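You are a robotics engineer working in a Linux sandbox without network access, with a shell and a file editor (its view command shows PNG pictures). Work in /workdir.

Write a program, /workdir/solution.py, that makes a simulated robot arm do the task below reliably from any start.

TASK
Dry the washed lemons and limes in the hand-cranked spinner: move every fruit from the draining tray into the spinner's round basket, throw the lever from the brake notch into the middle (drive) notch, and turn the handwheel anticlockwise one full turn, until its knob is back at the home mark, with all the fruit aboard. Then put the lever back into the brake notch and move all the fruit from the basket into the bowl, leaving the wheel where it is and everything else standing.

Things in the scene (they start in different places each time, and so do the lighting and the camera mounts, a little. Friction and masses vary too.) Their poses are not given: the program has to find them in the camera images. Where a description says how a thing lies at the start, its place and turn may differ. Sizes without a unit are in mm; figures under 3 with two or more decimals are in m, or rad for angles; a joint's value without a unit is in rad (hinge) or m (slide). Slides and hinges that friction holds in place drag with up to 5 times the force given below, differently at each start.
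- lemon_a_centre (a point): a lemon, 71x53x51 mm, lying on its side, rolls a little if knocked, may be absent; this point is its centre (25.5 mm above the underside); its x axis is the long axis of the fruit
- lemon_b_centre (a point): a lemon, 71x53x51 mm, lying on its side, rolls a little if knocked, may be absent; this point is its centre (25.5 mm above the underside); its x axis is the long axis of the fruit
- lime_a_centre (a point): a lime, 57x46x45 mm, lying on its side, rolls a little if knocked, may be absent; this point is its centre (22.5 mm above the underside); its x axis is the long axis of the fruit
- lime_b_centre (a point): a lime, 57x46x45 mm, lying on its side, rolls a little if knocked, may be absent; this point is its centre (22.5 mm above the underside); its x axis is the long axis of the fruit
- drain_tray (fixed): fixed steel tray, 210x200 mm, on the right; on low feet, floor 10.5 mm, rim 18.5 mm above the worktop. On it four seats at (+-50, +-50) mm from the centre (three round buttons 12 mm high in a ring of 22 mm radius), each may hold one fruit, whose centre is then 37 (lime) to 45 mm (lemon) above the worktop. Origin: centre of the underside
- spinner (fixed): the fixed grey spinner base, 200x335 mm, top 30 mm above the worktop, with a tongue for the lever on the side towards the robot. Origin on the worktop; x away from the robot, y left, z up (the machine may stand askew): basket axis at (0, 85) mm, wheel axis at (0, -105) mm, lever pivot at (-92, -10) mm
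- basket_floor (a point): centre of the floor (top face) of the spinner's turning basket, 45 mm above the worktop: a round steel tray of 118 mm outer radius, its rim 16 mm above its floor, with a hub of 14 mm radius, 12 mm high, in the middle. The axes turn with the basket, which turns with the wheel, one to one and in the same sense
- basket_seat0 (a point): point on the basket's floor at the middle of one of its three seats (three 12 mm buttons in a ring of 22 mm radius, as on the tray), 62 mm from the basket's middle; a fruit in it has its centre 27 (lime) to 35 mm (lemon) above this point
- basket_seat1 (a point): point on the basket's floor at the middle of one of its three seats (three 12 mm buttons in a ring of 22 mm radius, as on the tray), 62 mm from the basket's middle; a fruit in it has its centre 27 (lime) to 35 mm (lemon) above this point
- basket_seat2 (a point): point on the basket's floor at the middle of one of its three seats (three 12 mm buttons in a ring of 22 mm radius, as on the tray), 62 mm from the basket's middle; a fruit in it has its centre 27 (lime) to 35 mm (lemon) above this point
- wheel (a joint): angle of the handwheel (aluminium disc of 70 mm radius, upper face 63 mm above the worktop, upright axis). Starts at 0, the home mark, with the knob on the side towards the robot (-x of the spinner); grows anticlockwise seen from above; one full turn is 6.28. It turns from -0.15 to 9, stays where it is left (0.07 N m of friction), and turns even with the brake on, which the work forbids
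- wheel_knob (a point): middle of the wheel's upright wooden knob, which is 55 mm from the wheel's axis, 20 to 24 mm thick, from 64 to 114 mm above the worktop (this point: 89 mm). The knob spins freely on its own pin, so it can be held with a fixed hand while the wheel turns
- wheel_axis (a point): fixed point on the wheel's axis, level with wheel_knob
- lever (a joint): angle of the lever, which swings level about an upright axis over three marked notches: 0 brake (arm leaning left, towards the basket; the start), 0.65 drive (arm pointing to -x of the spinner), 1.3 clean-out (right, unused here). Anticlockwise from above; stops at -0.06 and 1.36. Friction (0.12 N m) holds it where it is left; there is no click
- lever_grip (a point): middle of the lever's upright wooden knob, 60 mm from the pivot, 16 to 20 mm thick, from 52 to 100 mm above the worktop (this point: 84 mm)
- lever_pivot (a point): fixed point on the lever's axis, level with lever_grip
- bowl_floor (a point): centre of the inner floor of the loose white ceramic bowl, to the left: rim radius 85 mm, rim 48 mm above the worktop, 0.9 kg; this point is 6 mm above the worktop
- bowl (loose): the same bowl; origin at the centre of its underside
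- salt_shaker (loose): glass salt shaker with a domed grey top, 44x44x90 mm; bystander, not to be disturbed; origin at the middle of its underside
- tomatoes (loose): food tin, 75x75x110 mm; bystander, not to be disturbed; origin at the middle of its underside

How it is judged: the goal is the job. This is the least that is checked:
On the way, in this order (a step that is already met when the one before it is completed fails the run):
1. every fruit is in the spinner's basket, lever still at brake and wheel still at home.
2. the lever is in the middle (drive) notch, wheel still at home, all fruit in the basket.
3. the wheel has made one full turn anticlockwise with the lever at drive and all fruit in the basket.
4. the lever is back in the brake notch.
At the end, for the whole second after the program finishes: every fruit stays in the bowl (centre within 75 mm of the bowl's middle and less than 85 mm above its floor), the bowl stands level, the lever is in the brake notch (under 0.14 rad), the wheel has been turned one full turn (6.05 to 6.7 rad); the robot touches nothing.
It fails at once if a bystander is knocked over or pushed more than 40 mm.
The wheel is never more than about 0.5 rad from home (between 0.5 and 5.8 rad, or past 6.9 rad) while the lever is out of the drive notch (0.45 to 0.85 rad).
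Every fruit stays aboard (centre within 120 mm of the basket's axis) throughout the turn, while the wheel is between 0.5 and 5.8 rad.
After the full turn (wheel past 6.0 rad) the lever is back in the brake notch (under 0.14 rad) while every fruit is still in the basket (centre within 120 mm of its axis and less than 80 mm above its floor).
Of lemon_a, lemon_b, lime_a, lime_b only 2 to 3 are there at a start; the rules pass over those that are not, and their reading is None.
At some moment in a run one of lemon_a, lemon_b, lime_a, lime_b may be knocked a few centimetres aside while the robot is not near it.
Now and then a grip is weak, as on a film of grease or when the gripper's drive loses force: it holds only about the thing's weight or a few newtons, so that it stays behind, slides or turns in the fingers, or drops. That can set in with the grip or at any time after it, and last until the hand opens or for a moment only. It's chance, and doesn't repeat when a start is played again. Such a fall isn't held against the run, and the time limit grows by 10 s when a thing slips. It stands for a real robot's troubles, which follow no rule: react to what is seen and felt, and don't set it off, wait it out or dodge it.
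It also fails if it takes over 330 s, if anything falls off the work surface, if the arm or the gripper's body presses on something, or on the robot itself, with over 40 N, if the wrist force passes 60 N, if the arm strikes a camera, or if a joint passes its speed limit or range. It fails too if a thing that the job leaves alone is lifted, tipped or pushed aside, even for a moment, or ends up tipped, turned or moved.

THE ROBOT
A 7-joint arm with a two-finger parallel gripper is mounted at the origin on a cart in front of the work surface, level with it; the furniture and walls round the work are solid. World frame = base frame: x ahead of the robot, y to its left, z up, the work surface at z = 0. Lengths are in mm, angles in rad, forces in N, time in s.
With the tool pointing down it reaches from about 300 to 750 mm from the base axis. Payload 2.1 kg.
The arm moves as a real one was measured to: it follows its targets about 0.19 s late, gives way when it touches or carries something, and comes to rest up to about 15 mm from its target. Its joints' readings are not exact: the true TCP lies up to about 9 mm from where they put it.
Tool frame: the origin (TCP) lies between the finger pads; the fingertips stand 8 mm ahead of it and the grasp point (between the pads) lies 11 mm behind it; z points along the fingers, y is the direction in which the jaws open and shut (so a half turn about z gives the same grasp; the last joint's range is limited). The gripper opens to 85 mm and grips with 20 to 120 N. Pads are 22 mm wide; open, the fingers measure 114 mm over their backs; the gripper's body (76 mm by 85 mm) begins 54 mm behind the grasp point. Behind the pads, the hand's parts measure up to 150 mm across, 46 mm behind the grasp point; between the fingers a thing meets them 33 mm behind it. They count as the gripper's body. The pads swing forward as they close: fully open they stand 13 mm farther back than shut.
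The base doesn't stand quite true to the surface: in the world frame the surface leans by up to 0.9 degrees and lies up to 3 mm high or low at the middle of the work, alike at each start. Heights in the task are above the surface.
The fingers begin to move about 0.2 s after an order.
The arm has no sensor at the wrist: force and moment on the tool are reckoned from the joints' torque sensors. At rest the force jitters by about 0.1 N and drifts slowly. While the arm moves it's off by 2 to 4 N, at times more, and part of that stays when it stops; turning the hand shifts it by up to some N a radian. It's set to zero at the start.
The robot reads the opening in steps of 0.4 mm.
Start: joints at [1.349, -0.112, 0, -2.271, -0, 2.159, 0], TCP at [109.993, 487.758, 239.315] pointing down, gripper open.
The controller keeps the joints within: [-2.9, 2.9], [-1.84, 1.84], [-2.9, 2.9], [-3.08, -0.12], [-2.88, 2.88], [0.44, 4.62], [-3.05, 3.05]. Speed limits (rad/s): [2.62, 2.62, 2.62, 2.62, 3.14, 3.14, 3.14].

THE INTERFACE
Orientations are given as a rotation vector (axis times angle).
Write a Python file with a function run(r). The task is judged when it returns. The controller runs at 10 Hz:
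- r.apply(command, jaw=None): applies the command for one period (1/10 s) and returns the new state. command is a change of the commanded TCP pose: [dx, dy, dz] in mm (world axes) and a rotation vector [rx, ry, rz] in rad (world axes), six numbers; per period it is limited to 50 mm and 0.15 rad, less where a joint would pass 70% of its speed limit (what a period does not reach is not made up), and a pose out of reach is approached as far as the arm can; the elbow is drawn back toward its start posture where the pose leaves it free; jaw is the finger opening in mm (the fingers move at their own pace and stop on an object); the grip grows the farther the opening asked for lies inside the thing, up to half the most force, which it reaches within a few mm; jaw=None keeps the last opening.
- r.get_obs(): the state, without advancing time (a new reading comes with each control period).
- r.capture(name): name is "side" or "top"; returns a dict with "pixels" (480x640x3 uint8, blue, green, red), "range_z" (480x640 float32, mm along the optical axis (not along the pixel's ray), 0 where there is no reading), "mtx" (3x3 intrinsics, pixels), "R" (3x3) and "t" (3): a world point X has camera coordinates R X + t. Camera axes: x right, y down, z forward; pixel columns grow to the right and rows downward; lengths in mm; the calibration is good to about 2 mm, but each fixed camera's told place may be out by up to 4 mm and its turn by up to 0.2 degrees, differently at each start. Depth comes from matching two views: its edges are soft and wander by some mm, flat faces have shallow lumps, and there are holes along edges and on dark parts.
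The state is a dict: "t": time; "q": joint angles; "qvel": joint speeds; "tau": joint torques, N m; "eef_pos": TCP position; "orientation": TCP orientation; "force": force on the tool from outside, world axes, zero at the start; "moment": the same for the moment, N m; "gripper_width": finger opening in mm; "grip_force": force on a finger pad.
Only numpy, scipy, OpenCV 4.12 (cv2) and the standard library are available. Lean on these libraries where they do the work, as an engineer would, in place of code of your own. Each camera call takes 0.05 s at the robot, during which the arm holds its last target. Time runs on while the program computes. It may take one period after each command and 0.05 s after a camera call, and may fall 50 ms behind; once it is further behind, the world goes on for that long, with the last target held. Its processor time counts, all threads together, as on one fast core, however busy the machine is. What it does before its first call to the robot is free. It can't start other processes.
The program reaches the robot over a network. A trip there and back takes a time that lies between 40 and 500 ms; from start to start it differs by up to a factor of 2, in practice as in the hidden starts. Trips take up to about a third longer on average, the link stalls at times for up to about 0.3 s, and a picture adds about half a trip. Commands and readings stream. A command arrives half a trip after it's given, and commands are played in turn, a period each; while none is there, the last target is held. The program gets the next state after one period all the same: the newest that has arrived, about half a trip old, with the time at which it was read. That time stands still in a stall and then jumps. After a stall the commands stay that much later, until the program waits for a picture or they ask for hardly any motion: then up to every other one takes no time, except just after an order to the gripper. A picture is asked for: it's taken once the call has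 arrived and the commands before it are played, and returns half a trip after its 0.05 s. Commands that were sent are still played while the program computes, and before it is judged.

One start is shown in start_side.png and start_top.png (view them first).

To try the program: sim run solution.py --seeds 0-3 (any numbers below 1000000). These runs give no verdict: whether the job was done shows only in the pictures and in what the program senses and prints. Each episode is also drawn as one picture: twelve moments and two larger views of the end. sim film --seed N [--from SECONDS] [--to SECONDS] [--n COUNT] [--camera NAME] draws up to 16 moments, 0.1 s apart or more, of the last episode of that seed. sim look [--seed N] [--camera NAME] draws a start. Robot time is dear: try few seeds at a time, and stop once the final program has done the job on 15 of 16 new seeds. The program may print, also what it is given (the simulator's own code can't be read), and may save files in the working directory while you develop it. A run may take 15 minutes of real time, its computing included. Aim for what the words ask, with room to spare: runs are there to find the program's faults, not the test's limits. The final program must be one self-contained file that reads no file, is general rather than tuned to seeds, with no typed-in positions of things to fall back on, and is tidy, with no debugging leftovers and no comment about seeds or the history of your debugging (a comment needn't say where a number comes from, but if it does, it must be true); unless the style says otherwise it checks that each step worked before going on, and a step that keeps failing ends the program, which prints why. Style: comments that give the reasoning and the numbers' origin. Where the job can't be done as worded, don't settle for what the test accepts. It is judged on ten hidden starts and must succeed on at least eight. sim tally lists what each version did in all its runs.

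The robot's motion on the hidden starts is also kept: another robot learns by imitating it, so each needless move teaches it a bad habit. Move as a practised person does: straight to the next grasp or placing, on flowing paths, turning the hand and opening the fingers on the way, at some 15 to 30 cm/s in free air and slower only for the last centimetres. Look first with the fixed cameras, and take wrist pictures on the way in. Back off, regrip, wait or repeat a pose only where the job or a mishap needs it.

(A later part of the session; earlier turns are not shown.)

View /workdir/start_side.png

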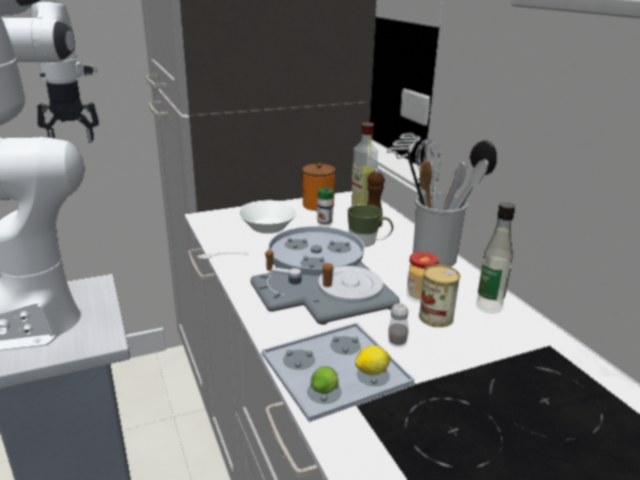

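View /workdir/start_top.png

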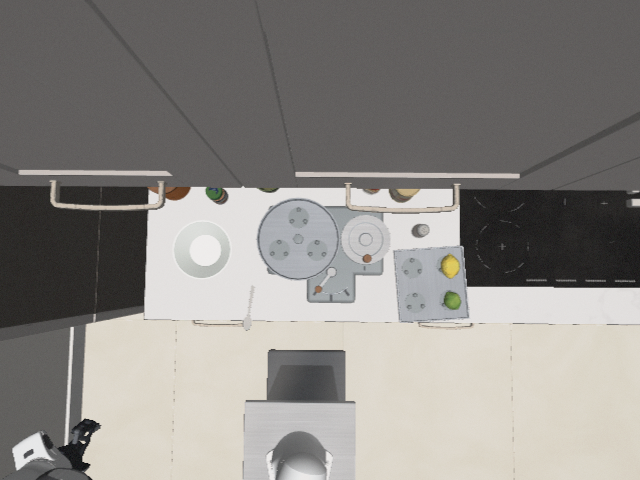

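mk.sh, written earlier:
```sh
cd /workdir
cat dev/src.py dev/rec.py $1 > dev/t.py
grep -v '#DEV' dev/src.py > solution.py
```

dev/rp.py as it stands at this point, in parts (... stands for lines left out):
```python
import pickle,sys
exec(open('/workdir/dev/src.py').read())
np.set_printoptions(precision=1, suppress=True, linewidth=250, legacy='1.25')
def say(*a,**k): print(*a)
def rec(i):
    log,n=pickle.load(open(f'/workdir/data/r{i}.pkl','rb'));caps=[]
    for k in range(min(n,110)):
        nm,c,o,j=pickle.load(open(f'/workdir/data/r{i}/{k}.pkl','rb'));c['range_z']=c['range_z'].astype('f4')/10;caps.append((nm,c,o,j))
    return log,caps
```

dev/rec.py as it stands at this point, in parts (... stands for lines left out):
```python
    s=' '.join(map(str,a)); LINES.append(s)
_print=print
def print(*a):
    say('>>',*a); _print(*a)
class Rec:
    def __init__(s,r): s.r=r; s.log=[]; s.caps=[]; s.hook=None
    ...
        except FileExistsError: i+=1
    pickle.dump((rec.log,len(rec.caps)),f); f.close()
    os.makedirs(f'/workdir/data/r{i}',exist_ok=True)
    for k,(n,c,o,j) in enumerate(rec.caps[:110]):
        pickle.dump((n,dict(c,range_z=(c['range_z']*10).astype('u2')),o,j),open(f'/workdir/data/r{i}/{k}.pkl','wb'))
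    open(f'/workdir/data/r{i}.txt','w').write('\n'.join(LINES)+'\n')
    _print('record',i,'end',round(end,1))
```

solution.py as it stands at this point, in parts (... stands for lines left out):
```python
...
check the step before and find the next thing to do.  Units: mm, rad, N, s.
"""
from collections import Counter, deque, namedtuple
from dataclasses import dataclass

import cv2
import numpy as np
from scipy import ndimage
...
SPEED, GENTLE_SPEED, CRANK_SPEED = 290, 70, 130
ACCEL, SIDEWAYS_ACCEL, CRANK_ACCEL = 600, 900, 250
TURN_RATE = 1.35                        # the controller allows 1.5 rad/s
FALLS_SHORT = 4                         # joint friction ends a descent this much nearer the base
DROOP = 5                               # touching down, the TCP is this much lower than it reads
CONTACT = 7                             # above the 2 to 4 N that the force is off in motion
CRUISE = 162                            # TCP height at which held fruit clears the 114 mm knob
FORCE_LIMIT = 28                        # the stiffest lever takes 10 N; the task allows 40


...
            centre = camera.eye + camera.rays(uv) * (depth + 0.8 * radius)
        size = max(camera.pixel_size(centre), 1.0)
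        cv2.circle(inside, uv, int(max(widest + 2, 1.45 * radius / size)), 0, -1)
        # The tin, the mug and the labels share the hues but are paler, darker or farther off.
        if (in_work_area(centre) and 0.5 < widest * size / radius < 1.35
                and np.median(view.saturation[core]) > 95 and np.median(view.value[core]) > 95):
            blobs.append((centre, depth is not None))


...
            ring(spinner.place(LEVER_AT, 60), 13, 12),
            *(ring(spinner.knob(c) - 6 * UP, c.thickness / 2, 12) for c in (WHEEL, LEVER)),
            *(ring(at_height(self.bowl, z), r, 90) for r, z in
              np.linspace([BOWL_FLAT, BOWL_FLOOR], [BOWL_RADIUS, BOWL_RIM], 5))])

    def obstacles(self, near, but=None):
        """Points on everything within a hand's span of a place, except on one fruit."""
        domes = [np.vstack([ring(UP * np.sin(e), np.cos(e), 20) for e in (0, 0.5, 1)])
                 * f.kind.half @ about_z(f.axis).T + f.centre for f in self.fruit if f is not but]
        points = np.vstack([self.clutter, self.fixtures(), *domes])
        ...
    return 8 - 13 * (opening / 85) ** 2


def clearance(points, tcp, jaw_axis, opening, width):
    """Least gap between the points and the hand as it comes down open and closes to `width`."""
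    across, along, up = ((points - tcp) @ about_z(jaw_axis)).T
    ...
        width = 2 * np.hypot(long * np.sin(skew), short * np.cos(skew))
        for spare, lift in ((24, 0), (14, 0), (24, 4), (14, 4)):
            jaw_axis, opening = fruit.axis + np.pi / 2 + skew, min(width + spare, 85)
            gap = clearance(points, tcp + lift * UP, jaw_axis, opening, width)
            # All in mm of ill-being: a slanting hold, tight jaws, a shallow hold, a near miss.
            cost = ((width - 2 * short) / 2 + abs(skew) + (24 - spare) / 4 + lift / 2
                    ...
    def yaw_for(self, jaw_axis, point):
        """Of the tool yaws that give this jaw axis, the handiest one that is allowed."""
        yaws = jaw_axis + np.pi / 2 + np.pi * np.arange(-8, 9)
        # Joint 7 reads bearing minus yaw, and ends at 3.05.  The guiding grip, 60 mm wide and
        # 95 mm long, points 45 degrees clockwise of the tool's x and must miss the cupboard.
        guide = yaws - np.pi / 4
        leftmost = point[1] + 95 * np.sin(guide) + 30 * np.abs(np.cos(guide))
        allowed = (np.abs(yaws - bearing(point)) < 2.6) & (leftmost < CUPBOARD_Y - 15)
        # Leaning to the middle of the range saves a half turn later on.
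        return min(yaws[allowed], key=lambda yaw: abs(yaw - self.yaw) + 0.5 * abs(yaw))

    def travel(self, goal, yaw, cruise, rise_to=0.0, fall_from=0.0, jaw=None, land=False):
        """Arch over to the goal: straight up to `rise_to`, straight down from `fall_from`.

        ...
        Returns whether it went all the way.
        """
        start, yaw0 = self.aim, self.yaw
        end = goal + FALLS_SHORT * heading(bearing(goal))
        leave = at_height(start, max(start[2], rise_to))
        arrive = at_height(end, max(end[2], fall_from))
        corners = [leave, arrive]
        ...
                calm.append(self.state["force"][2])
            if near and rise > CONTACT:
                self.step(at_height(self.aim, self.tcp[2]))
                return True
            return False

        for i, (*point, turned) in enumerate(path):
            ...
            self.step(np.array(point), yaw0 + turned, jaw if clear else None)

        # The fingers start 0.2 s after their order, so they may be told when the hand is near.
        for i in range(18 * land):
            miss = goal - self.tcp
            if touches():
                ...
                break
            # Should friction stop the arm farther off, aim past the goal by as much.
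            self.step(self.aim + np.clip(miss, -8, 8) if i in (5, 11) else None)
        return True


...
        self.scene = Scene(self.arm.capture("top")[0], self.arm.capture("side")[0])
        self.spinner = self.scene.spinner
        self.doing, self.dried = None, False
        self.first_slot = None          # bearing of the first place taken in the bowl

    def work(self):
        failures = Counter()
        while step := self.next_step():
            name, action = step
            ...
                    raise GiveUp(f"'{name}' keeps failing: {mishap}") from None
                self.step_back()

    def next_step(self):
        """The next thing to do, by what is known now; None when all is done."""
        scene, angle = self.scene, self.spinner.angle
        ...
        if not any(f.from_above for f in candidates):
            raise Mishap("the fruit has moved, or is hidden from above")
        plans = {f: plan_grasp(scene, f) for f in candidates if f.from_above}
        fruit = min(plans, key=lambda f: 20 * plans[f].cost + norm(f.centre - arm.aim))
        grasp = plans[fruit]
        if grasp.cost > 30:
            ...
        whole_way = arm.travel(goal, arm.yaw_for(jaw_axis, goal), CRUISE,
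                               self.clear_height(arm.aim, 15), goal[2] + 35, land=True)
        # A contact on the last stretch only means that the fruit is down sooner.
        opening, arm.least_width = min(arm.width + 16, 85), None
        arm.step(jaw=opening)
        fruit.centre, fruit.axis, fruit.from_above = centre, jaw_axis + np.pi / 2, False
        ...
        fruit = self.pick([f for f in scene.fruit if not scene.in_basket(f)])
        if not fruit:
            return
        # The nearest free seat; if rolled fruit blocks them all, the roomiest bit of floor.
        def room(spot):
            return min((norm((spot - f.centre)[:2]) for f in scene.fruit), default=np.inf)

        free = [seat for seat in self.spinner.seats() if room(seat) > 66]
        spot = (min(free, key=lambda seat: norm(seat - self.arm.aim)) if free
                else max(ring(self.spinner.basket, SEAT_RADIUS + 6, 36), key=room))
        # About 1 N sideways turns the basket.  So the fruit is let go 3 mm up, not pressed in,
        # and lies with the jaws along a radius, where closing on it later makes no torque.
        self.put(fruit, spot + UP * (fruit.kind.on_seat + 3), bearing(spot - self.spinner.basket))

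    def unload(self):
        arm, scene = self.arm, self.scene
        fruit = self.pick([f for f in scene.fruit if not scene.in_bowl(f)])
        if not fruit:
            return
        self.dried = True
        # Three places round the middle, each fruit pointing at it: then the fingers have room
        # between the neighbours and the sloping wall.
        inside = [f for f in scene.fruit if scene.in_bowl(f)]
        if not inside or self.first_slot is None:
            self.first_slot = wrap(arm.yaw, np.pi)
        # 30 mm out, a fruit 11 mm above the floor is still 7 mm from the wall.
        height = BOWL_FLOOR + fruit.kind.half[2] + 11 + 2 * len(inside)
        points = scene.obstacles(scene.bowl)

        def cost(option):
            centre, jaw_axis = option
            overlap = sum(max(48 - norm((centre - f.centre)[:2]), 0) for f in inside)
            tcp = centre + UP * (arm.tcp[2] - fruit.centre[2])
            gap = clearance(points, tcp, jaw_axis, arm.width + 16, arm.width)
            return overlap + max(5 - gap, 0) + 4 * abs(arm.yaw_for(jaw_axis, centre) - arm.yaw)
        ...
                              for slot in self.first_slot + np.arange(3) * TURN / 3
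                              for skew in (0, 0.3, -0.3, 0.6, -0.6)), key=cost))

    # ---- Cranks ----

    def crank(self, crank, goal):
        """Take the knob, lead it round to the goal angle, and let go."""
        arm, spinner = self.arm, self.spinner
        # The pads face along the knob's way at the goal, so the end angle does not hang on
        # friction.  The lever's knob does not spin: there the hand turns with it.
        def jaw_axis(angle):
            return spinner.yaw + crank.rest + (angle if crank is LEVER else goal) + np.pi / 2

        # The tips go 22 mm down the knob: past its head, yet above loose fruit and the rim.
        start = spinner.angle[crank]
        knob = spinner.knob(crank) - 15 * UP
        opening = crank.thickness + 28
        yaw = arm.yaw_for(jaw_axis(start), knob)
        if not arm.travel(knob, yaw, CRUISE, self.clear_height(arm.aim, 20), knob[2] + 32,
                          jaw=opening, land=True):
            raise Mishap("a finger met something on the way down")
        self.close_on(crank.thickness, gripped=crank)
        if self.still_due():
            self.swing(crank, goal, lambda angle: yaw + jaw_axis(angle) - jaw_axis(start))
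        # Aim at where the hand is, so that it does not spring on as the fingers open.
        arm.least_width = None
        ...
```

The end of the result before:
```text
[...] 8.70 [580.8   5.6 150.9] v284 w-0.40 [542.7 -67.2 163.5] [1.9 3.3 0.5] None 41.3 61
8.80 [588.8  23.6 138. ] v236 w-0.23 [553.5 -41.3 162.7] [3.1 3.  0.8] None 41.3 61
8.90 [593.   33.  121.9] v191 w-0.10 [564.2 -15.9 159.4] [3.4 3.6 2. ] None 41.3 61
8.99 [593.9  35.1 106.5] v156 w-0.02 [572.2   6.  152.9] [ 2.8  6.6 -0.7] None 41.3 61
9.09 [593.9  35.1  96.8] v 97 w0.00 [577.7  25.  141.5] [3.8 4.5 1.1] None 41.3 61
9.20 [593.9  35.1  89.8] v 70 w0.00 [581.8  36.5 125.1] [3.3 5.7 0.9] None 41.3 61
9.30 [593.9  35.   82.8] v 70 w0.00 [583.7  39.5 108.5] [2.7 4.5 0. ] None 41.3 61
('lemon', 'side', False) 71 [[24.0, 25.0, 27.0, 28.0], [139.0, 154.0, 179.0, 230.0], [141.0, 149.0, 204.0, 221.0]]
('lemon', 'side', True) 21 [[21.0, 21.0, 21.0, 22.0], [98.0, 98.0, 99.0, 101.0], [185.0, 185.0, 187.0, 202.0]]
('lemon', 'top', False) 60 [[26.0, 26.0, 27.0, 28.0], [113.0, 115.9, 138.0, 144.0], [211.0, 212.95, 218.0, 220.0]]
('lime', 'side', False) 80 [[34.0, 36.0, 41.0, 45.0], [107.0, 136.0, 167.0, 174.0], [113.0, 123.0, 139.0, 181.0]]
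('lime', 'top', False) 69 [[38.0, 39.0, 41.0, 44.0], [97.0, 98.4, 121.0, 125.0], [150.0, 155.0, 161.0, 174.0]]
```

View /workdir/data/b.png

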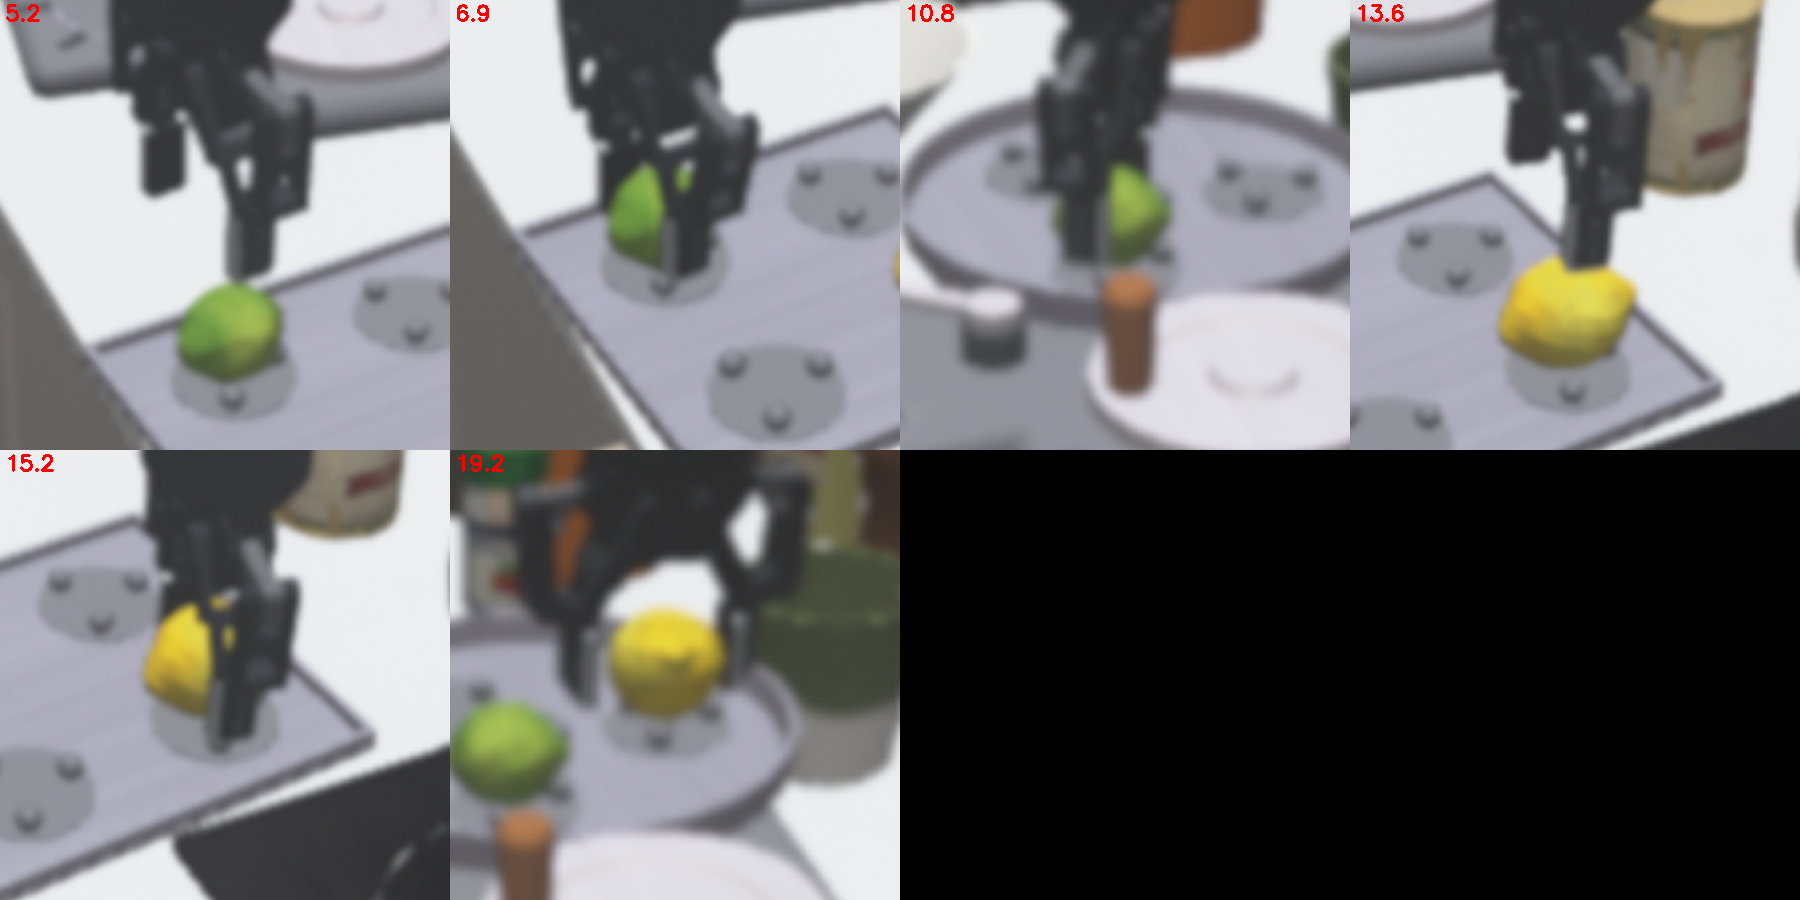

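```bash
cd /workdir; python3 - <<'E'
s=open('dev/src.py').read()
def rep(a,b):
    global s
    assert s.count(a)>=1,a
    s=s.replace(a,b)
def between(a,b,new):
    global s
    i=s.index(a);j=s.index(b,i);s=s[:i]+new+s[j:]
between("        # The tin, the mug and the labels","            blobs.append","""        # Look-alikes: the tin's lid is redder than a lemon, the mug darker than a lime.
        hue, saturation, value = (np.median(x[core]) for x in (view.hue, view.saturation, view.value))
        if (in_work_area(centre) and 0.5 < widest * size / radius < 1.35
                and hue >= 23 and saturation > 75 and value > 90):
""")
between("def clearance(","Grasp = ",'''def hand_parts(opening, width):
    """The hand as boxes about the TCP: half size across the jaws, along the pads, underside."""
    return ((opening / 2 + 15, 12, -tip_reach(opening)),                # fingers, open
            (width / 2 + 15, 12, -tip_reach(width)),                    # closed on the fruit
            (max(opening / 2 + 33, 64), 20, 38 - tip_reach(opening)),   # their linkage
            (43, 38, 65))                                               # the gripper's body


def clearance(points, tcp, jaw_axis, parts):
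    """Least gap between the points and the hand, which comes straight down to `tcp`."""
    across, along, up = ((points - tcp) @ about_z(jaw_axis)).T
    return min(np.max([abs(across) - a, abs(along) - b, c - up], axis=0).min(initial=99)
               for a, b, c in parts)


def resting_height(points, place, jaw_axis, kind, parts, tcp_above):
    """How low a held fruit's centre can come at a place, with 3 mm to spare all round."""
    across, along, up = ((points - at_height(place, 0)) @ about_z(jaw_axis)).T
    long, short, tall = kind.half + 3
    depth = 1 - (along / long) ** 2 - (across / short) ** 2
    heights = [up[depth > 0] + tall * np.sqrt(depth[depth > 0])]
    heights += [up[(abs(across) < a + 3) & (abs(along) < b + 3)] + 3 - c - tcp_above
                for a, b, c in parts]
    return np.concatenate(heights).max(initial=BOWL_FLOOR + tall)


''')
rep("clearance(points, tcp + lift * UP, jaw_axis, opening, width)","clearance(points, tcp + lift * UP, jaw_axis, hand_parts(opening, width))")
rep("[BOWL_RADIUS, BOWL_RIM], 5)","[BOWL_RADIUS - 3, BOWL_RIM], 10)")
rep("for e in (0, 0.5, 1)]","for e in (0, 0.35, 0.7, 1.1)]")
rep("< 2.6) & (leftmost","< 2.3) & (leftmost")
rep("# Joint 7 reads bearing minus yaw, and ends at 3.05.  The guiding grip, 60 mm wide and\n        # 95 mm long, points","# Joint 7 reads bearing minus yaw; towards its end, 3.05, the elbow swings instead.\n        # The guiding grip, 60 by 95 mm, points")
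rep("    def travel(self,","""    def effort(self, point, jaw_axis):
        \"\"\"Length of the way to a pose.  A radian of turn takes about as long as 150 mm.\"\"\"
        return norm(point - self.aim) + 150 * abs(self.yaw_for(jaw_axis, point) - self.yaw)

    def travel(self,""")
rep("        end = goal + FALLS_SHORT * heading(bearing(goal))\n","""        # Joint friction ends a descent nearer to the base than asked: by 0.6 % of the reach,
        # and 1 % when the arm lands straight from an arch (measured).
        end = goal + at_height(goal, 0) * (0.010 if cruise and land else 0.006)
""")
between("FALLS_SHORT =","DROOP =","")
between("        for i in range(18 * land):","        return True\n","""        for i in range(15 * land):
            miss = goal - self.tcp
            if touches():
                return False
            if norm(miss[:2]) < 6 and abs(miss[2]) < 6:
                break
            if i > LAG and self.speed < 10 and miss[2] < -6:
                return False            # it rests on something, too lightly to be felt
            # Should friction stop the arm farther aside, aim past the goal by as much.
            self.step(self.aim + np.clip(at_height(miss, 0), -8, 8) if i in (5, 11) else None)
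""")
rep("key=lambda f: 20 * plans[f].cost + norm(f.centre - arm.aim))","key=lambda f: 20 * plans[f].cost + arm.effort(*plans[f][:2]))")
between("        # The nearest free seat;","    def unload",'''
        def room(spot):
            return min((norm((spot - f.centre)[:2]) for f in scene.fruit), default=np.inf)

        # The handiest free seat; if rolled fruit blocks them all, the roomiest bit of floor.
        # About 1 N sideways turns the basket.  So the fruit is let go 4 mm up, not pressed in,
        # and lies with the jaws along a radius, where closing on it later makes no torque.
        basket = self.spinner.basket
        free = [seat for seat in self.spinner.seats() if room(seat) > 66]
        spot = (min(free, key=lambda seat: self.arm.effort(seat, bearing(seat - basket))) if free
                else max(ring(basket, SEAT_RADIUS + 6, 36), key=room))
        self.put(fruit, spot + UP * (fruit.kind.on_seat + 4), bearing(spot - basket))

''')
between("    def unload","    # ---- Cranks",'''    def unload(self):
        arm, scene = self.arm, self.scene
        self.dried = True
        fruit = self.pick([f for f in scene.fruit if not scene.in_bowl(f)])
        if not fruit:
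            return
        # The lowest place off the middle, which stays free for the others.  With the fruit
        # pointing roughly at the middle, the fingers have room between neighbours and wall.
        points, parts = scene.obstacles(scene.bowl), hand_parts(arm.width + RELEASE, arm.width)
        options = []
        for side, radius, skew in product(np.arange(12) * TURN / 12, (24, 33, 42), (0, 0.5, -0.5)):
            place, jaw_axis = scene.bowl + radius * heading(side), side + skew + np.pi / 2
            height = resting_height(points, place, jaw_axis, fruit.kind, parts,
                                    arm.tcp[2] - fruit.centre[2])
            cost = height + 2 * abs(skew) + arm.effort(place, jaw_axis) / 30
            options.append((cost, at_height(place, height), jaw_axis))
        self.put(fruit, *min(options, key=lambda option: option[0])[1:])

''')
rep("min(arm.width + 16, 85)","min(arm.width + RELEASE, 85)")
rep("FORCE_LIMIT = 28","RELEASE = 16                            # the fingers open by this much to let a fruit go\nFORCE_LIMIT = 28")
rep("from dataclasses import dataclass\n","from dataclasses import dataclass\nfrom itertools import product\n")
rep("        self.first_slot = None          # bearing of the first place taken in the bowl\n","")
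between("        # The pads face along the knob's way","        # The tips go 22",'''
        # The pads face along the knob's way at the goal, so the end angle does not hang on
        # friction.  The lever's knob does not spin: there the hand turns with it.
        def yaw_at(angle):
            return spinner.yaw + (angle - DRIVE if crank is LEVER else 0)

''')
rep("        start = spinner.angle[crank]\n","")
rep("        yaw = arm.yaw_for(jaw_axis(start), knob)\n        if not arm.travel(knob, yaw, CRUISE, self.clear_height(arm.aim, 20), knob[2] + 32,\n                          jaw","        if not arm.travel(knob, yaw_at(spinner.angle[crank]), CRUISE,\n                          self.clear_height(arm.aim, 20), knob[2] + 32, jaw")
rep("lambda angle: yaw + jaw_axis(angle) - jaw_axis(start))","yaw_at)")
between("        failures = Counter()","    def next_step",'''        tries = Counter()
        while step := self.next_step():
            self.doing, action = step
            say(f"{self.arm.state['t']:.1f} {self.doing}", [round(a, 3) for a in self.spinner.angle.values()], [(f.kind.name, *f.centre.round().astype(int).tolist(), f.from_above) for f in self.scene.fruit]) #DEV
            # A step is due once, or once for each fruit; slips and knocks may add a few tries.
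            tries[self.doing] += 1
            if tries[self.doing] > self.scene.count.total() + 8:
                raise GiveUp(f"the step '{self.doing}' keeps failing")
            try:
                action()
            except Mishap as mishap:
                print(f"{self.doing}: {mishap}")
                self.step_back()

''')
open('dev/src.py','w').write(s)
r=open('dev/rec.py').read()
r=r.replace("enumerate(rec.caps[:110])","enumerate(rec.caps)").replace("say('>>',*a)","say('>>',*a)")
open('dev/rec.py','w').write(r)
E
sed -i 's/range(min(n,110))/range(n)/' dev/rp.py
cat > dev/judge.py <<'E'
from rp import *
import glob,os
ims=[]
for i in map(int,sys.argv[1:]):
    log,caps=rec(i);sc=Scene(caps[0][1],caps[1][1]);sp=sc.spinner
    T,S=View(sc.top,caps[-2][1]),View(sc.side,caps[-1][1])
    F=[f for f in find_fruit(T,S) if sc.clutter_tree.query(f.centre)[0]>15]
    sp.angle[WHEEL]=TURN;sp.angle[LEVER]=.5
    for c in(WHEEL,LEVER):sc.update_crank(c,[T])
    try: b=norm(find_bowl(sc.top.cloud(caps[-2][1],1)[0])-sc.bowl)
    except GiveUp: b=-1
    q=np.array([o['q'] for c,j,o in log]);qv=np.array([o['qvel'] for c,j,o in log])
    txt=open(f'data/r{i}.txt').read().split('\n')
    print(i,'t %.0f'%log[-1][2]['t'],'N',sc.count.total(),'r,z',[(round(norm((f.centre-sc.bowl)[:2])),round(f.centre[2])) for f in F],'wheel %.2f lever %.2f'%(sp.angle[WHEEL],sp.angle[LEVER]),'bowl moved %.0f'%b,'q7 %.1f q3 %.1f'%(abs(q[:,6]).max(),abs(q[:,2]).max()),[l[3:] for l in txt if l.startswith('>>')])
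    sl=np.s_[170:340,130:490];a,e=caps[0][1]['pixels'][sl],caps[-2][1]['pixels'][sl]
    s2=np.s_[130:400,160:540];d=cv2.absdiff(caps[1][1]['pixels'][s2],caps[-1][1]['pixels'][s2])
    im=np.hstack([cv2.resize(e,(572,270)),cv2.convertScaleAbs(d,alpha=3)]);cv2.putText(im,str(i),(5,25),0,.9,(0,0,255),2);ims.append(im)
ims+=[ims[0]*0]*(len(ims)%2)
cv2.imwrite('data/j.png',np.vstack([np.hstack(ims[k:k+2]) for k in range(0,len(ims),2)]))
E
cat > dev/show.sh <<'E'
for i in "$@"; do echo == $i; grep -v -e ' sw ' -e grasp -e ' hand ' -e 'at knob' /workdir/data/r$i.txt | sed 's/ off .*//' | cut -c1-170; done
E
sh dev/mk.sh; sim run dev/t.py --seeds 7-10 | grep -v drawn; python3 dev/judge.py 7 8 9 10; sh dev/show.sh 7 8 9 10 | grep -v -e 'look miss' -e closed
```

View /workdir/data/j.png

```text
seed 7: ran (68.11 s, 0.22 s of it while the program computed)
  peaks (forces smoothed over 0.04 s; joint_speed as a share of its limit): {'wrist_N': 7.88, 'joint_speed': 0.5}
  printed:
    done
    record 8 end 66.3
seed 8: ran (66.5 s, 0.17 s of it while the program computed)
  peaks (forces smoothed over 0.04 s; joint_speed as a share of its limit): {'wrist_N': 8.46, 'joint_speed': 0.49}
  printed:
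    done
    record 10 end 64.7
seed 9: ran (69.97 s, 0.17 s of it while the program computed)
  peaks (forces smoothed over 0.04 s; joint_speed as a share of its limit): {'wrist_N': 8.03, 'joint_speed': 0.56}
  printed:
    done
    record 9 end 68.0
seed 10: ran (53.22 s, 0.21 s of it while the program computed)
  peaks (forces smoothed over 0.04 s; joint_speed as a share of its limit): {'wrist_N': 10.11, 'joint_speed': 0.48}
  printed:
    done
    record 7 end 51.2
4 run
7 t 51 N 2 r,z [(26, 35), (28, 37)] wheel 6.33 lever -0.02 bowl moved 603 q7 1.6 q3 0.6 ['done']
8 t 66 N 3 r,z [(25, 37), (40, 54), (34, 39)] wheel 6.35 lever 0.02 bowl moved 728 q7 2.4 q3 0.9 ['done']
9 t 67 N 3 r,z [(41, 55), (25, 37), (29, 35)] wheel 6.34 lever -0.00 bowl moved 664 q7 2.1 q3 0.7 ['done']
10 t 64 N 3 r,z [(29, 41), (34, 33), (31, 36)] wheel 6.26 lever 0.04 bowl moved 712 q7 2.2 q3 0.7 ['done']
== 7
0.5 load the basket [0.0, 0.0] [('lemon', 524, -311, 41, True), ('lemon', 425, -316, 44, True)]
   travel 0.5 False [109.9 487.2 233. ] [ 523.6 -311.    93.9] yaw 0.23 by -1.12 38
   travel 6.05 True [ 525.2 -307.    94.1] [ 523.6 -311.    31.9] yaw 0.23 by 0.00 9
   held [-0.1 -0.6  0.7] 49.476 61.61848425865173
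   travel 7.92 True [ 525.8 -312.8   32.6] [620.6  83.6  73.2] yaw 0.38 by 0.15 27
   put True [-3.   2.7  3.8] 49.476 [ 0.3 -0.4  2.1]
11.5 load the basket [0.005, 0.009] [('lemon', 425, -316, 44, True), ('lemon', 621, 84, 82, False)]
   travel 11.52 False [625.2  80.2  73.5] [ 424.6 -316.4   96.6] yaw -1.05 by -1.44 25
   travel 14.39 True [ 427.2 -318.3   96.6] [ 424.6 -316.4   34.6] yaw -1.05 by 0.00 9
   held [1.6 1.8 0.8] 47.616 61.4087757289235
   travel 16.31 True [ 427.4 -318.2   34.6] [605.5 -22.7  73.3] yaw -0.66 by 0.39 25
   put True [-3.1  2.3  4.8] 47.616 [1.  0.  0.4]
19.7 lever to drive [0.006, -0.01] [('lemon', 635, 111, 77, True), ('lemon', 606, -23, 82, False)]
   travel 19.73 True [611.4 -22.8  73.3] [497.4 -11.3  85. ] yaw -0.81 by -0.14 17
24.0 turn the wheel [0.006, 0.641] [('lemon', 635, 113, 72, True), ('lemon', 601, -23, 77, True)]
   travel 24.02 True [482.8 -45.9  85.1] [ 561.8 -154.3   99. ] yaw -0.15 by -0.12 17
30.8 lever to brake [6.307, 0.721] [('lemon', 593, -15, 79, True), ('lemon', 649, 112, 73, True)]
   travel 30.79 True [ 561.2 -155.2   99.2] [479.2 -50.1  85. ] yaw -0.07 by 0.07 17
35.2 fill the bowl [6.363, 0.013] [('lemon', 635, 113, 70, True), ('lemon', 604, -26, 78, True)]
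   travel 35.23 False [496.8 -12.7  85.3] [604.4 -26.1 130.2] yaw -0.48 by 0.38 13
   travel 36.84 True [608.1 -26.3 130.2] [604.4 -26.1  68.2] yaw -0.48 by 0.00 9
   held [1.1 2.1 0.4] 48.36 61.677070901496336
   travel 38.65 True [608.  -26.2  68.1] [513.8 241.   25.4] yaw -0.52 by -0.04 23
   put True [-1.7 -0.   5.1] 48.36 [ 0.2 -0.8  0.3]
41.9 fill the bowl [6.369, -0.023] [('lemon', 634, 113, 70, True), ('lemon', 514, 241, 34, False)]
   travel 41.86 False [518.4 240.8  26.6] [634.3 113.3 122.8] yaw -1.46 by -0.94 17
   travel 43.88 True [638.1 114.  122.8] [634.3 113.3  60.8] yaw -1.46 by 0.00 9
   held [ 1.  -1.   1.3] 55.428 61.8381221126765
   travel 45.7 True [638.2 114.   60.8] [456.6 274.   43.3] yaw -0.52 by 0.94 21
   put True [-1.2  0.6  4.8] 55.428 [ 0.6  0.5 -2. ]
48.9 check the result [6.335, -0.022] [('lemon', 518, 250, 34, True), ('lemon', 457, 274, 51, False)]
   travel 48.9 False [461.4 276.3  43.4] [345. 250. 190.] yaw -0.52 by 0.00 13
>> done
== 8
0.4 load the basket [0.0, 0.0] [('lemon', 560, -426, 44, True), ('lemon', 550, -329, 43, True), ('lime', 459, -435, 37, True)]
   travel 0.38 False [109.9 487.2 233. ] [ 559.6 -426.    96.8] yaw 1.59 by 0.24 42
   travel 5.92 True [ 561.1 -425.6   95.1] [ 559.6 -426.    34.8] yaw 1.59 by 0.00 9
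   held [ 1.7  3.3 -2. ] 49.104 61.53823469532654
   travel 7.59 True [ 561.8 -428.5   34.2] [657.1  52.2  70.5] yaw 1.46 by -0.13 30
   put True [-2.9  4.5  1.7] 49.104 [-0.6 -0.3  0.8]
11.4 load the basket [-0.0, -0.001] [('lemon', 550, -329, 43, True), ('lime', 459, -435, 37, True), ('lemon', 657, 52, 82, False)]
   travel 11.37 False [660.7  50.9  71.7] [ 549.6 -329.3   95. ] yaw -0.61 by -2.08 27
   travel 14.51 True [ 552.9 -331.3   95.1] [ 549.6 -329.3   33. ] yaw -0.61 by 0.00 9
   held [-1.3  2.8  0. ] 48.36 61.37478999327868
   travel 16.18 True [ 552.6 -331.2   34. ] [558.7   9.   72.5] yaw -0.63 by -0.02 24
   put True [1.5 3.8 3.3] 48.36 [-0.3 -2.3 -0.3]
19.4 load the basket [0.007, 0.017] [('lemon', 661, 49, 79, True), ('lime', 459, -435, 37, True), ('lemon', 559, 9, 82, False)]
   travel 19.36 False [563.6   9.3  74.1] [ 458.9 -434.9   93.2] yaw -0.86 by -0.23 26
   travel 22.21 True [ 461.7 -437.5   93.2] [ 458.9 -434.9   31.2] yaw -0.86 by 0.00 9
   held [-0.8  3.3 -0.6] 42.035999999999994 60.39411096833646
   travel 23.85 True [ 461.7 -437.2   31.2] [570.2 115.5  69.4] yaw 0.42 by 1.28 32
   put True [-2.9  0.4  2.8] 42.035999999999994 [ 0.3 -3.7 -0.5]
27.8 lever to drive [0.007, -0.0] [('lemon', 555, 6, 80, True), ('lemon', 661, 49, 79, True), ('lime', 570, 116, 76, False)]
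   travel 27.82 True [575.4 115.2  69.5] [450.1  16.1  85. ] yaw -0.76 by -1.18 21
32.4 turn the wheel [0.007, 0.646] [('lemon', 628, 52, 75, True), ('lemon', 555, 6, 80, True), ('lime', 570, 116, 75, True)]
   travel 32.43 True [436.  -18.7  85.1] [ 519.7 -124.2   99. ] yaw -0.11 by -0.09 17
38.7 lever to brake [6.257, 0.712] [('lemon', 625, 43, 76, True), ('lemon', 542, 19, 81, True), ('lime', 587, 120, 75, True)]
   travel 38.74 True [ 520.2 -122.4   98.4] [433.6 -22.4  85. ] yaw -0.05 by 0.06 17
42.9 fill the bowl [6.339, 0.01] [('lemon', 628, 53, 76, True), ('lemon', 558, 4, 79, True), ('lime', 567, 115, 74, True)]
   travel 42.92 False [449.3  16.   84.9] [558.    4.2 131.8] yaw -0.57 by 0.21 13
   travel 44.67 True [561.4   4.3 131.7] [558.    4.2  69.8] yaw -0.57 by 0.00 9
   held [-0.1  0.8 -0.2] 47.616 61.43837097217329
   travel 46.33 True [561.4   4.3  69.9] [621.8 316.   24.8] yaw -0.52 by 0.04 25
   put True [-2.4 -1.1  3.6] 47.616 [-4.  -3.5  6.6]
49.7 fill the bowl [6.372, 0.025] [('lemon', 628, 55, 76, True), ('lime', 565, 113, 74, True), ('lemon', 622, 316, 34, False)]
   travel 49.69 False [626.6 316.8  26.1] [565.5 113.1 129.9] yaw 0.56 by 1.08 18
   travel 51.73 True [568.9 113.8 129.9] [565.5 113.1  67.9] yaw 0.56 by 0.00 9
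   held [ 1.1  2.6 -0.4] 42.408 60.47255543991923
   travel 53.42 True [569.  113.9  67.3] [564.6 307.   38.9] yaw 0.52 by -0.03 21
   put True [-0.7  1.2  4. ] 42.408 [ 0.3 -1.4  1.4]
56.5 fill the bowl [6.351, 0.025] [('lemon', 628, 54, 76, True), ('lemon', 627, 316, 39, False), ('lime', 565, 307, 45, False)]
   travel 56.47 False [570.7 309.4  38.3] [628.2  54.1 128.2] yaw 1.27 by 0.75 18
   travel 58.52 True [632.   54.5 128.2] [628.2  54.1  66.2] yaw 1.27 by 0.00 9
   held [ 2.  -1.8 -0.2] 52.824 61.801869655027986
   travel 60.2 True [632.1  54.4  65.9] [601.  370.   58.3] yaw 1.07 by -0.20 23
   put True [-2.8  0.5  2.8] 52.824 [-1.  -1.3 -0. ]
63.5 check the result [6.351, 0.025] [('lemon', 625, 321, 37, True), ('lime', 574, 312, 39, True), ('lemon', 601, 370, 68, False)]
   travel 63.51 False [607.3 374.4  56.6] [345. 250. 190.] yaw 1.07 by 0.00 19
>> done
== 9
0.5 load the basket [0.0, 0.0] [('lemon', 452, -410, 44, True), ('lemon', 557, -418, 44, True), ('lime', 467, -308, 38, True)]
   travel 0.47 False [109.8 487.2 233. ] [ 466.6 -307.9   93.6] yaw 0.77 by -0.58 37
   travel 5.42 True [ 470.7 -305.2   93.4] [ 466.6 -307.9   31.6] yaw 0.77 by 0.00 9
   held [ 0.3  0.7 -0.6] 42.035999999999994 60.282095381990075
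   travel 7.17 True [ 468.8 -310.    31.7] [593.6 123.4  69.4] yaw 0.64 by -0.13 28
   put True [-2.9  2.1  4.2] 42.035999999999994 [-0.8 -1.7 -0.6]
10.8 load the basket [0.004, 0.015] [('lemon', 452, -410, 44, True), ('lemon', 557, -418, 44, True), ('lime', 594, 123, 76, False)]
   travel 10.85 False [598.7 123.4  68.8] [ 556.8 -418.    96.2] yaw 1.47 by 0.83 29
   travel 14.12 True [ 560.1 -420.5   96.2] [ 556.8 -418.    34.2] yaw 1.47 by 0.00 9
   held [ 1.2  0.6 -1.6] 49.476 61.48562079761177
   travel 15.89 True [ 560.7 -421.6   32.2] [692.2  80.9  70.9] yaw 1.69 by 0.22 31
   put True [-2.6  1.   3.6] 47.98799999999999 [ 0.8  0.2 -1.8]
19.9 load the basket [0.003, 0.015] [('lemon', 453, -410, 44, True), ('lime', 595, 124, 71, True), ('lemon', 692, 81, 82, False)]
   travel 19.86 False [699.6  81.1  70.2] [ 452.5 -409.8   96.3] yaw -0.72 by -2.41 32
   travel 23.4 True [ 455.2 -412.2   96.2] [ 452.5 -409.8   34.3] yaw -0.72 by 0.00 9
   held [-0.7  2.  -1.2] 48.36 61.3040877180174
   travel 25.27 True [ 455.1 -412.7   34.2] [606.1  16.8  71.3] yaw -0.41 by 0.32 28
   put True [-3.1  1.5  4.8] 48.36 [-3.4 -1.  -2. ]
28.9 lever to drive [0.004, 0.032] [('lemon', 694, 86, 76, True), ('lime', 596, 125, 71, True), ('lemon', 606, 17, 82, False)]
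   travel 28.95 True [611.7  17.   72. ] [497.4  -2.   85. ] yaw -0.50 by -0.10 18
33.3 turn the wheel [0.004, 0.631] [('lemon', 694, 85, 76, True), ('lemon', 603, 15, 78, True), ('lime', 595, 124, 71, True)]
   travel 33.31 True [493.2 -36.4  85.7] [ 597.4 -121.5   99. ] yaw 0.11 by -0.13 17
40.0 lever to brake [6.278, 0.742] [('lemon', 695, 76, 78, True), ('lemon', 596, 20, 78, True), ('lime', 603, 129, 71, True)]
   travel 39.95 True [ 597.4 -121.    98.4] [491.1 -43.3  85. ] yaw 0.21 by 0.09 17
44.4 fill the bowl [6.353, -0.011] [('lemon', 693, 89, 77, True), ('lemon', 607, 13, 78, True), ('lime', 588, 122, 76, True)]
   travel 44.41 False [498.9   0.1  85.1] [607.3  13.3 130.2] yaw -0.39 by 0.20 13
   travel 46.0 True [611.   13.4 130.2] [607.3  13.3  68.2] yaw -0.39 by 0.00 9
   held [ 1.6  0.2 -0.2] 47.98799999999999 61.248782984912395
   travel 47.79 True [611.1  13.5  68.1] [483.8 292.   24.8] yaw -0.52 by -0.14 24
   put True [-1.3 -0.3  5.5] 47.98799999999999 [-2.6 -1.3 -1.2]
51.1 fill the bowl [6.359, -0.0] [('lemon', 693, 89, 77, True), ('lime', 588, 122, 71, True), ('lemon', 484, 292, 34, False)]
   travel 51.1 False [487.8 293.6  26.6] [587.7 122.  127.3] yaw 0.53 by 1.06 18
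   travel 53.17 True [591.2 122.7 127.3] [587.7 122.   65.3] yaw 0.53 by 0.00 9
   held [ 1.3  1.8 -0.1] 41.664 60.406661331653595
   travel 55.05 True [591.5 122.8  64.9] [421. 304.  39.] yaw 0.00 by -0.53 21
   put True [-0.6 -0.2  5.3] 41.664 [-2.1 -3.4  0.4]
58.1 fill the bowl [6.364, -0.001] [('lemon', 693, 90, 77, True), ('lemon', 485, 303, 35, False), ('lime', 421, 304, 45, False)]
   travel 58.15 False [425.2 306.5  39.2] [693.   89.7 129.5] yaw 1.54 by 1.54 22
   travel 60.58 True [697.1  90.3 129.5] [693.   89.7  67.5] yaw 1.54 by 0.00 9
   held [-0.1 -0.9 -0.6] 48.732 61.140096355229616
   travel 62.38 True [697.1  90.3  67.5] [463.  346.   56.7] yaw 1.57 by 0.03 24
   put True [0.8 1.5 4.9] 47.244 [-0.2 -0.3 -1.9]
65.7 check the result [6.343, 0.0] [('lemon', 486, 297, 36, True), ('lime', 435, 298, 35, True), ('lemon', 463, 346, 67, False)]
   travel 65.66 False [467.9 349.2  56.4] [345. 250. 190.] yaw 1.57 by 0.00 14
>> done
== 10
0.4 load the basket [0.0, 0.0] [('lemon', 533, -427, 44, True), ('lime', 442, -317, 38, True), ('lime', 433, -413, 37, True)]
   travel 0.37 False [109.9 487.2 233. ] [ 433.5 -412.7   92.9] yaw 0.69 by -0.66 41
   travel 5.79 True [ 434.2 -413.9   92.7] [ 433.5 -412.7   30.9] yaw 0.69 by 0.00 9
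   held [ 1.4  0.3 -0.7] 42.408 60.02271022181958
   travel 7.42 True [ 435.  -415.1   30.4] [534.7 105.9  69.3] yaw 0.70 by 0.01 31
   put True [-3.   0.5  3. ] 42.408 [-0.5  2.  -0.8]
11.4 load the basket [-0.007, 0.013] [('lemon', 533, -427, 44, True), ('lime', 442, -317, 38, True), ('lime', 535, 106, 76, False)]
   travel 11.39 False [538.8 103.8  69.9] [ 442.2 -316.8   93.8] yaw -0.44 by -1.14 25
   travel 14.1 True [ 444.8 -318.7   93.8] [ 442.2 -316.8   31.8] yaw -0.44 by 0.00 9
   held [-1.3  3.1  0.5] 42.408 60.47740699723363
   travel 15.9 True [ 444.5 -318.8   31.7] [553.    0.2  70.5] yaw -0.35 by 0.09 24
   put True [-2.5  1.9  1.8] 42.408 [ 0.9  6.4 -0.8]
19.2 load the basket [-0.007, 0.027] [('lemon', 533, -427, 44, True), ('lime', 545, 135, 68, True), ('lime', 553, 0, 76, False)]
   travel 19.23 False [558.1   0.7  70.9] [ 533.1 -427.3   96.7] yaw -1.09 by -0.74 25
   travel 21.94 True [ 536.3 -429.9   96.7] [ 533.1 -427.3   34.7] yaw -1.09 by 0.00 9
   held [ 0.   3.7 -0.6] 49.476 61.71609400771558
   travel 23.57 True [ 536.7 -429.5   34.7] [635.6  68.8  71.9] yaw -1.40 by -0.31 30
   put True [-2.7  1.8  2.4] 49.476 [2.7 8.9 0.1]
27.5 lever to drive [-0.014, 0.014] [('lime', 555, -2, 73, True), ('lime', 544, 135, 68, True), ('lemon', 636, 69, 82, False)]
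   travel 27.5 True [642.5  69.4  71.9] [447.  -25.1  85. ] yaw -0.46 by 0.94 21
32.0 turn the wheel [-0.015, 0.636] [('lemon', 643, 70, 77, True), ('lime', 545, 135, 68, True), ('lime', 555, -2, 73, True)]
   travel 32.04 True [443.2 -61.2  85.8] [ 554.1 -137.6   99. ] yaw 0.18 by -0.04 17
38.4 lever to brake [6.275, 0.671] [('lemon', 643, 55, 81, True), ('lime', 561, 139, 68, True), ('lime', 545, 4, 72, True)]
   travel 38.36 True [ 554.  -138.    98.2] [442.1 -63.5  85. ] yaw 0.20 by 0.02 17
42.7 fill the bowl [6.29, 0.014] [('lemon', 643, 71, 77, True), ('lime', 556, -2, 73, True), ('lime', 544, 134, 70, True)]
   travel 42.73 False [446.8 -25.   85.1] [556.4  -2.4 129. ] yaw -0.47 by 0.02 13
   travel 44.23 True [559.7  -2.4 129. ] [556.4  -2.4  67. ] yaw -0.47 by 0.00 9
   held [ 0.3  2.1 -0.4] 42.78 62.73705087660346
   travel 45.85 True [559.7  -2.4  67. ] [633.8 301.   25.1] yaw -0.52 by -0.06 24
   put True [-2.4 -0.8  2.6] 42.408 [ 0.3  7.3 -0.5]
49.0 fill the bowl [6.291, 0.043] [('lemon', 643, 71, 77, True), ('lime', 543, 134, 68, True), ('lime', 634, 301, 32, False)]
   travel 48.99 False [639.6 301.7  24.9] [543.1 134.1 124.5] yaw -1.11 by -0.59 16
   travel 50.81 True [546.3 134.9 124.5] [543.1 134.1  62.5] yaw -1.11 by 0.00 9
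   held [ 0.2 -2.8 -0.6] 46.12799999999999 47.85814421251416
   travel 52.42 True [546.1 135.2  62.5] [576.6 334.   38.1] yaw -0.52 by 0.59 20
   put True [-2.2 -0.1  2.9] 45.384 [ 0.3  7.  -0.3]
55.1 fill the bowl [6.257, 0.044] [('lemon', 643, 69, 77, True), ('lime', 624, 305, 29, True), ('lime', 577, 334, 45, False)]
   travel 55.15 False [582.9 336.7  37.8] [643.4  68.6 129.2] yaw -1.50 by -0.97 19
   travel 57.42 True [647.2  69.  129.2] [643.4  68.6  67.2] yaw -1.50 by 0.00 9
   held [ 1.2 -0.3 -0.6] 49.848 61.97924068314023
   travel 59.04 True [647.   69.3  67.2] [613.  355.   55.6] yaw -1.57 by -0.07 22
   put True [-4.7  1.   4.8] 49.476 [3.2 7.9 0.8]
62.1 check the result [6.257, 0.043] [('lime', 631, 300, 34, True), ('lime', 581, 323, 33, True), ('lemon', 613, 355, 66, False)]
   travel 62.07 False [619.8 359.2  54.1] [345. 250. 190.] yaw -1.57 by 0.00 19
>> done
```

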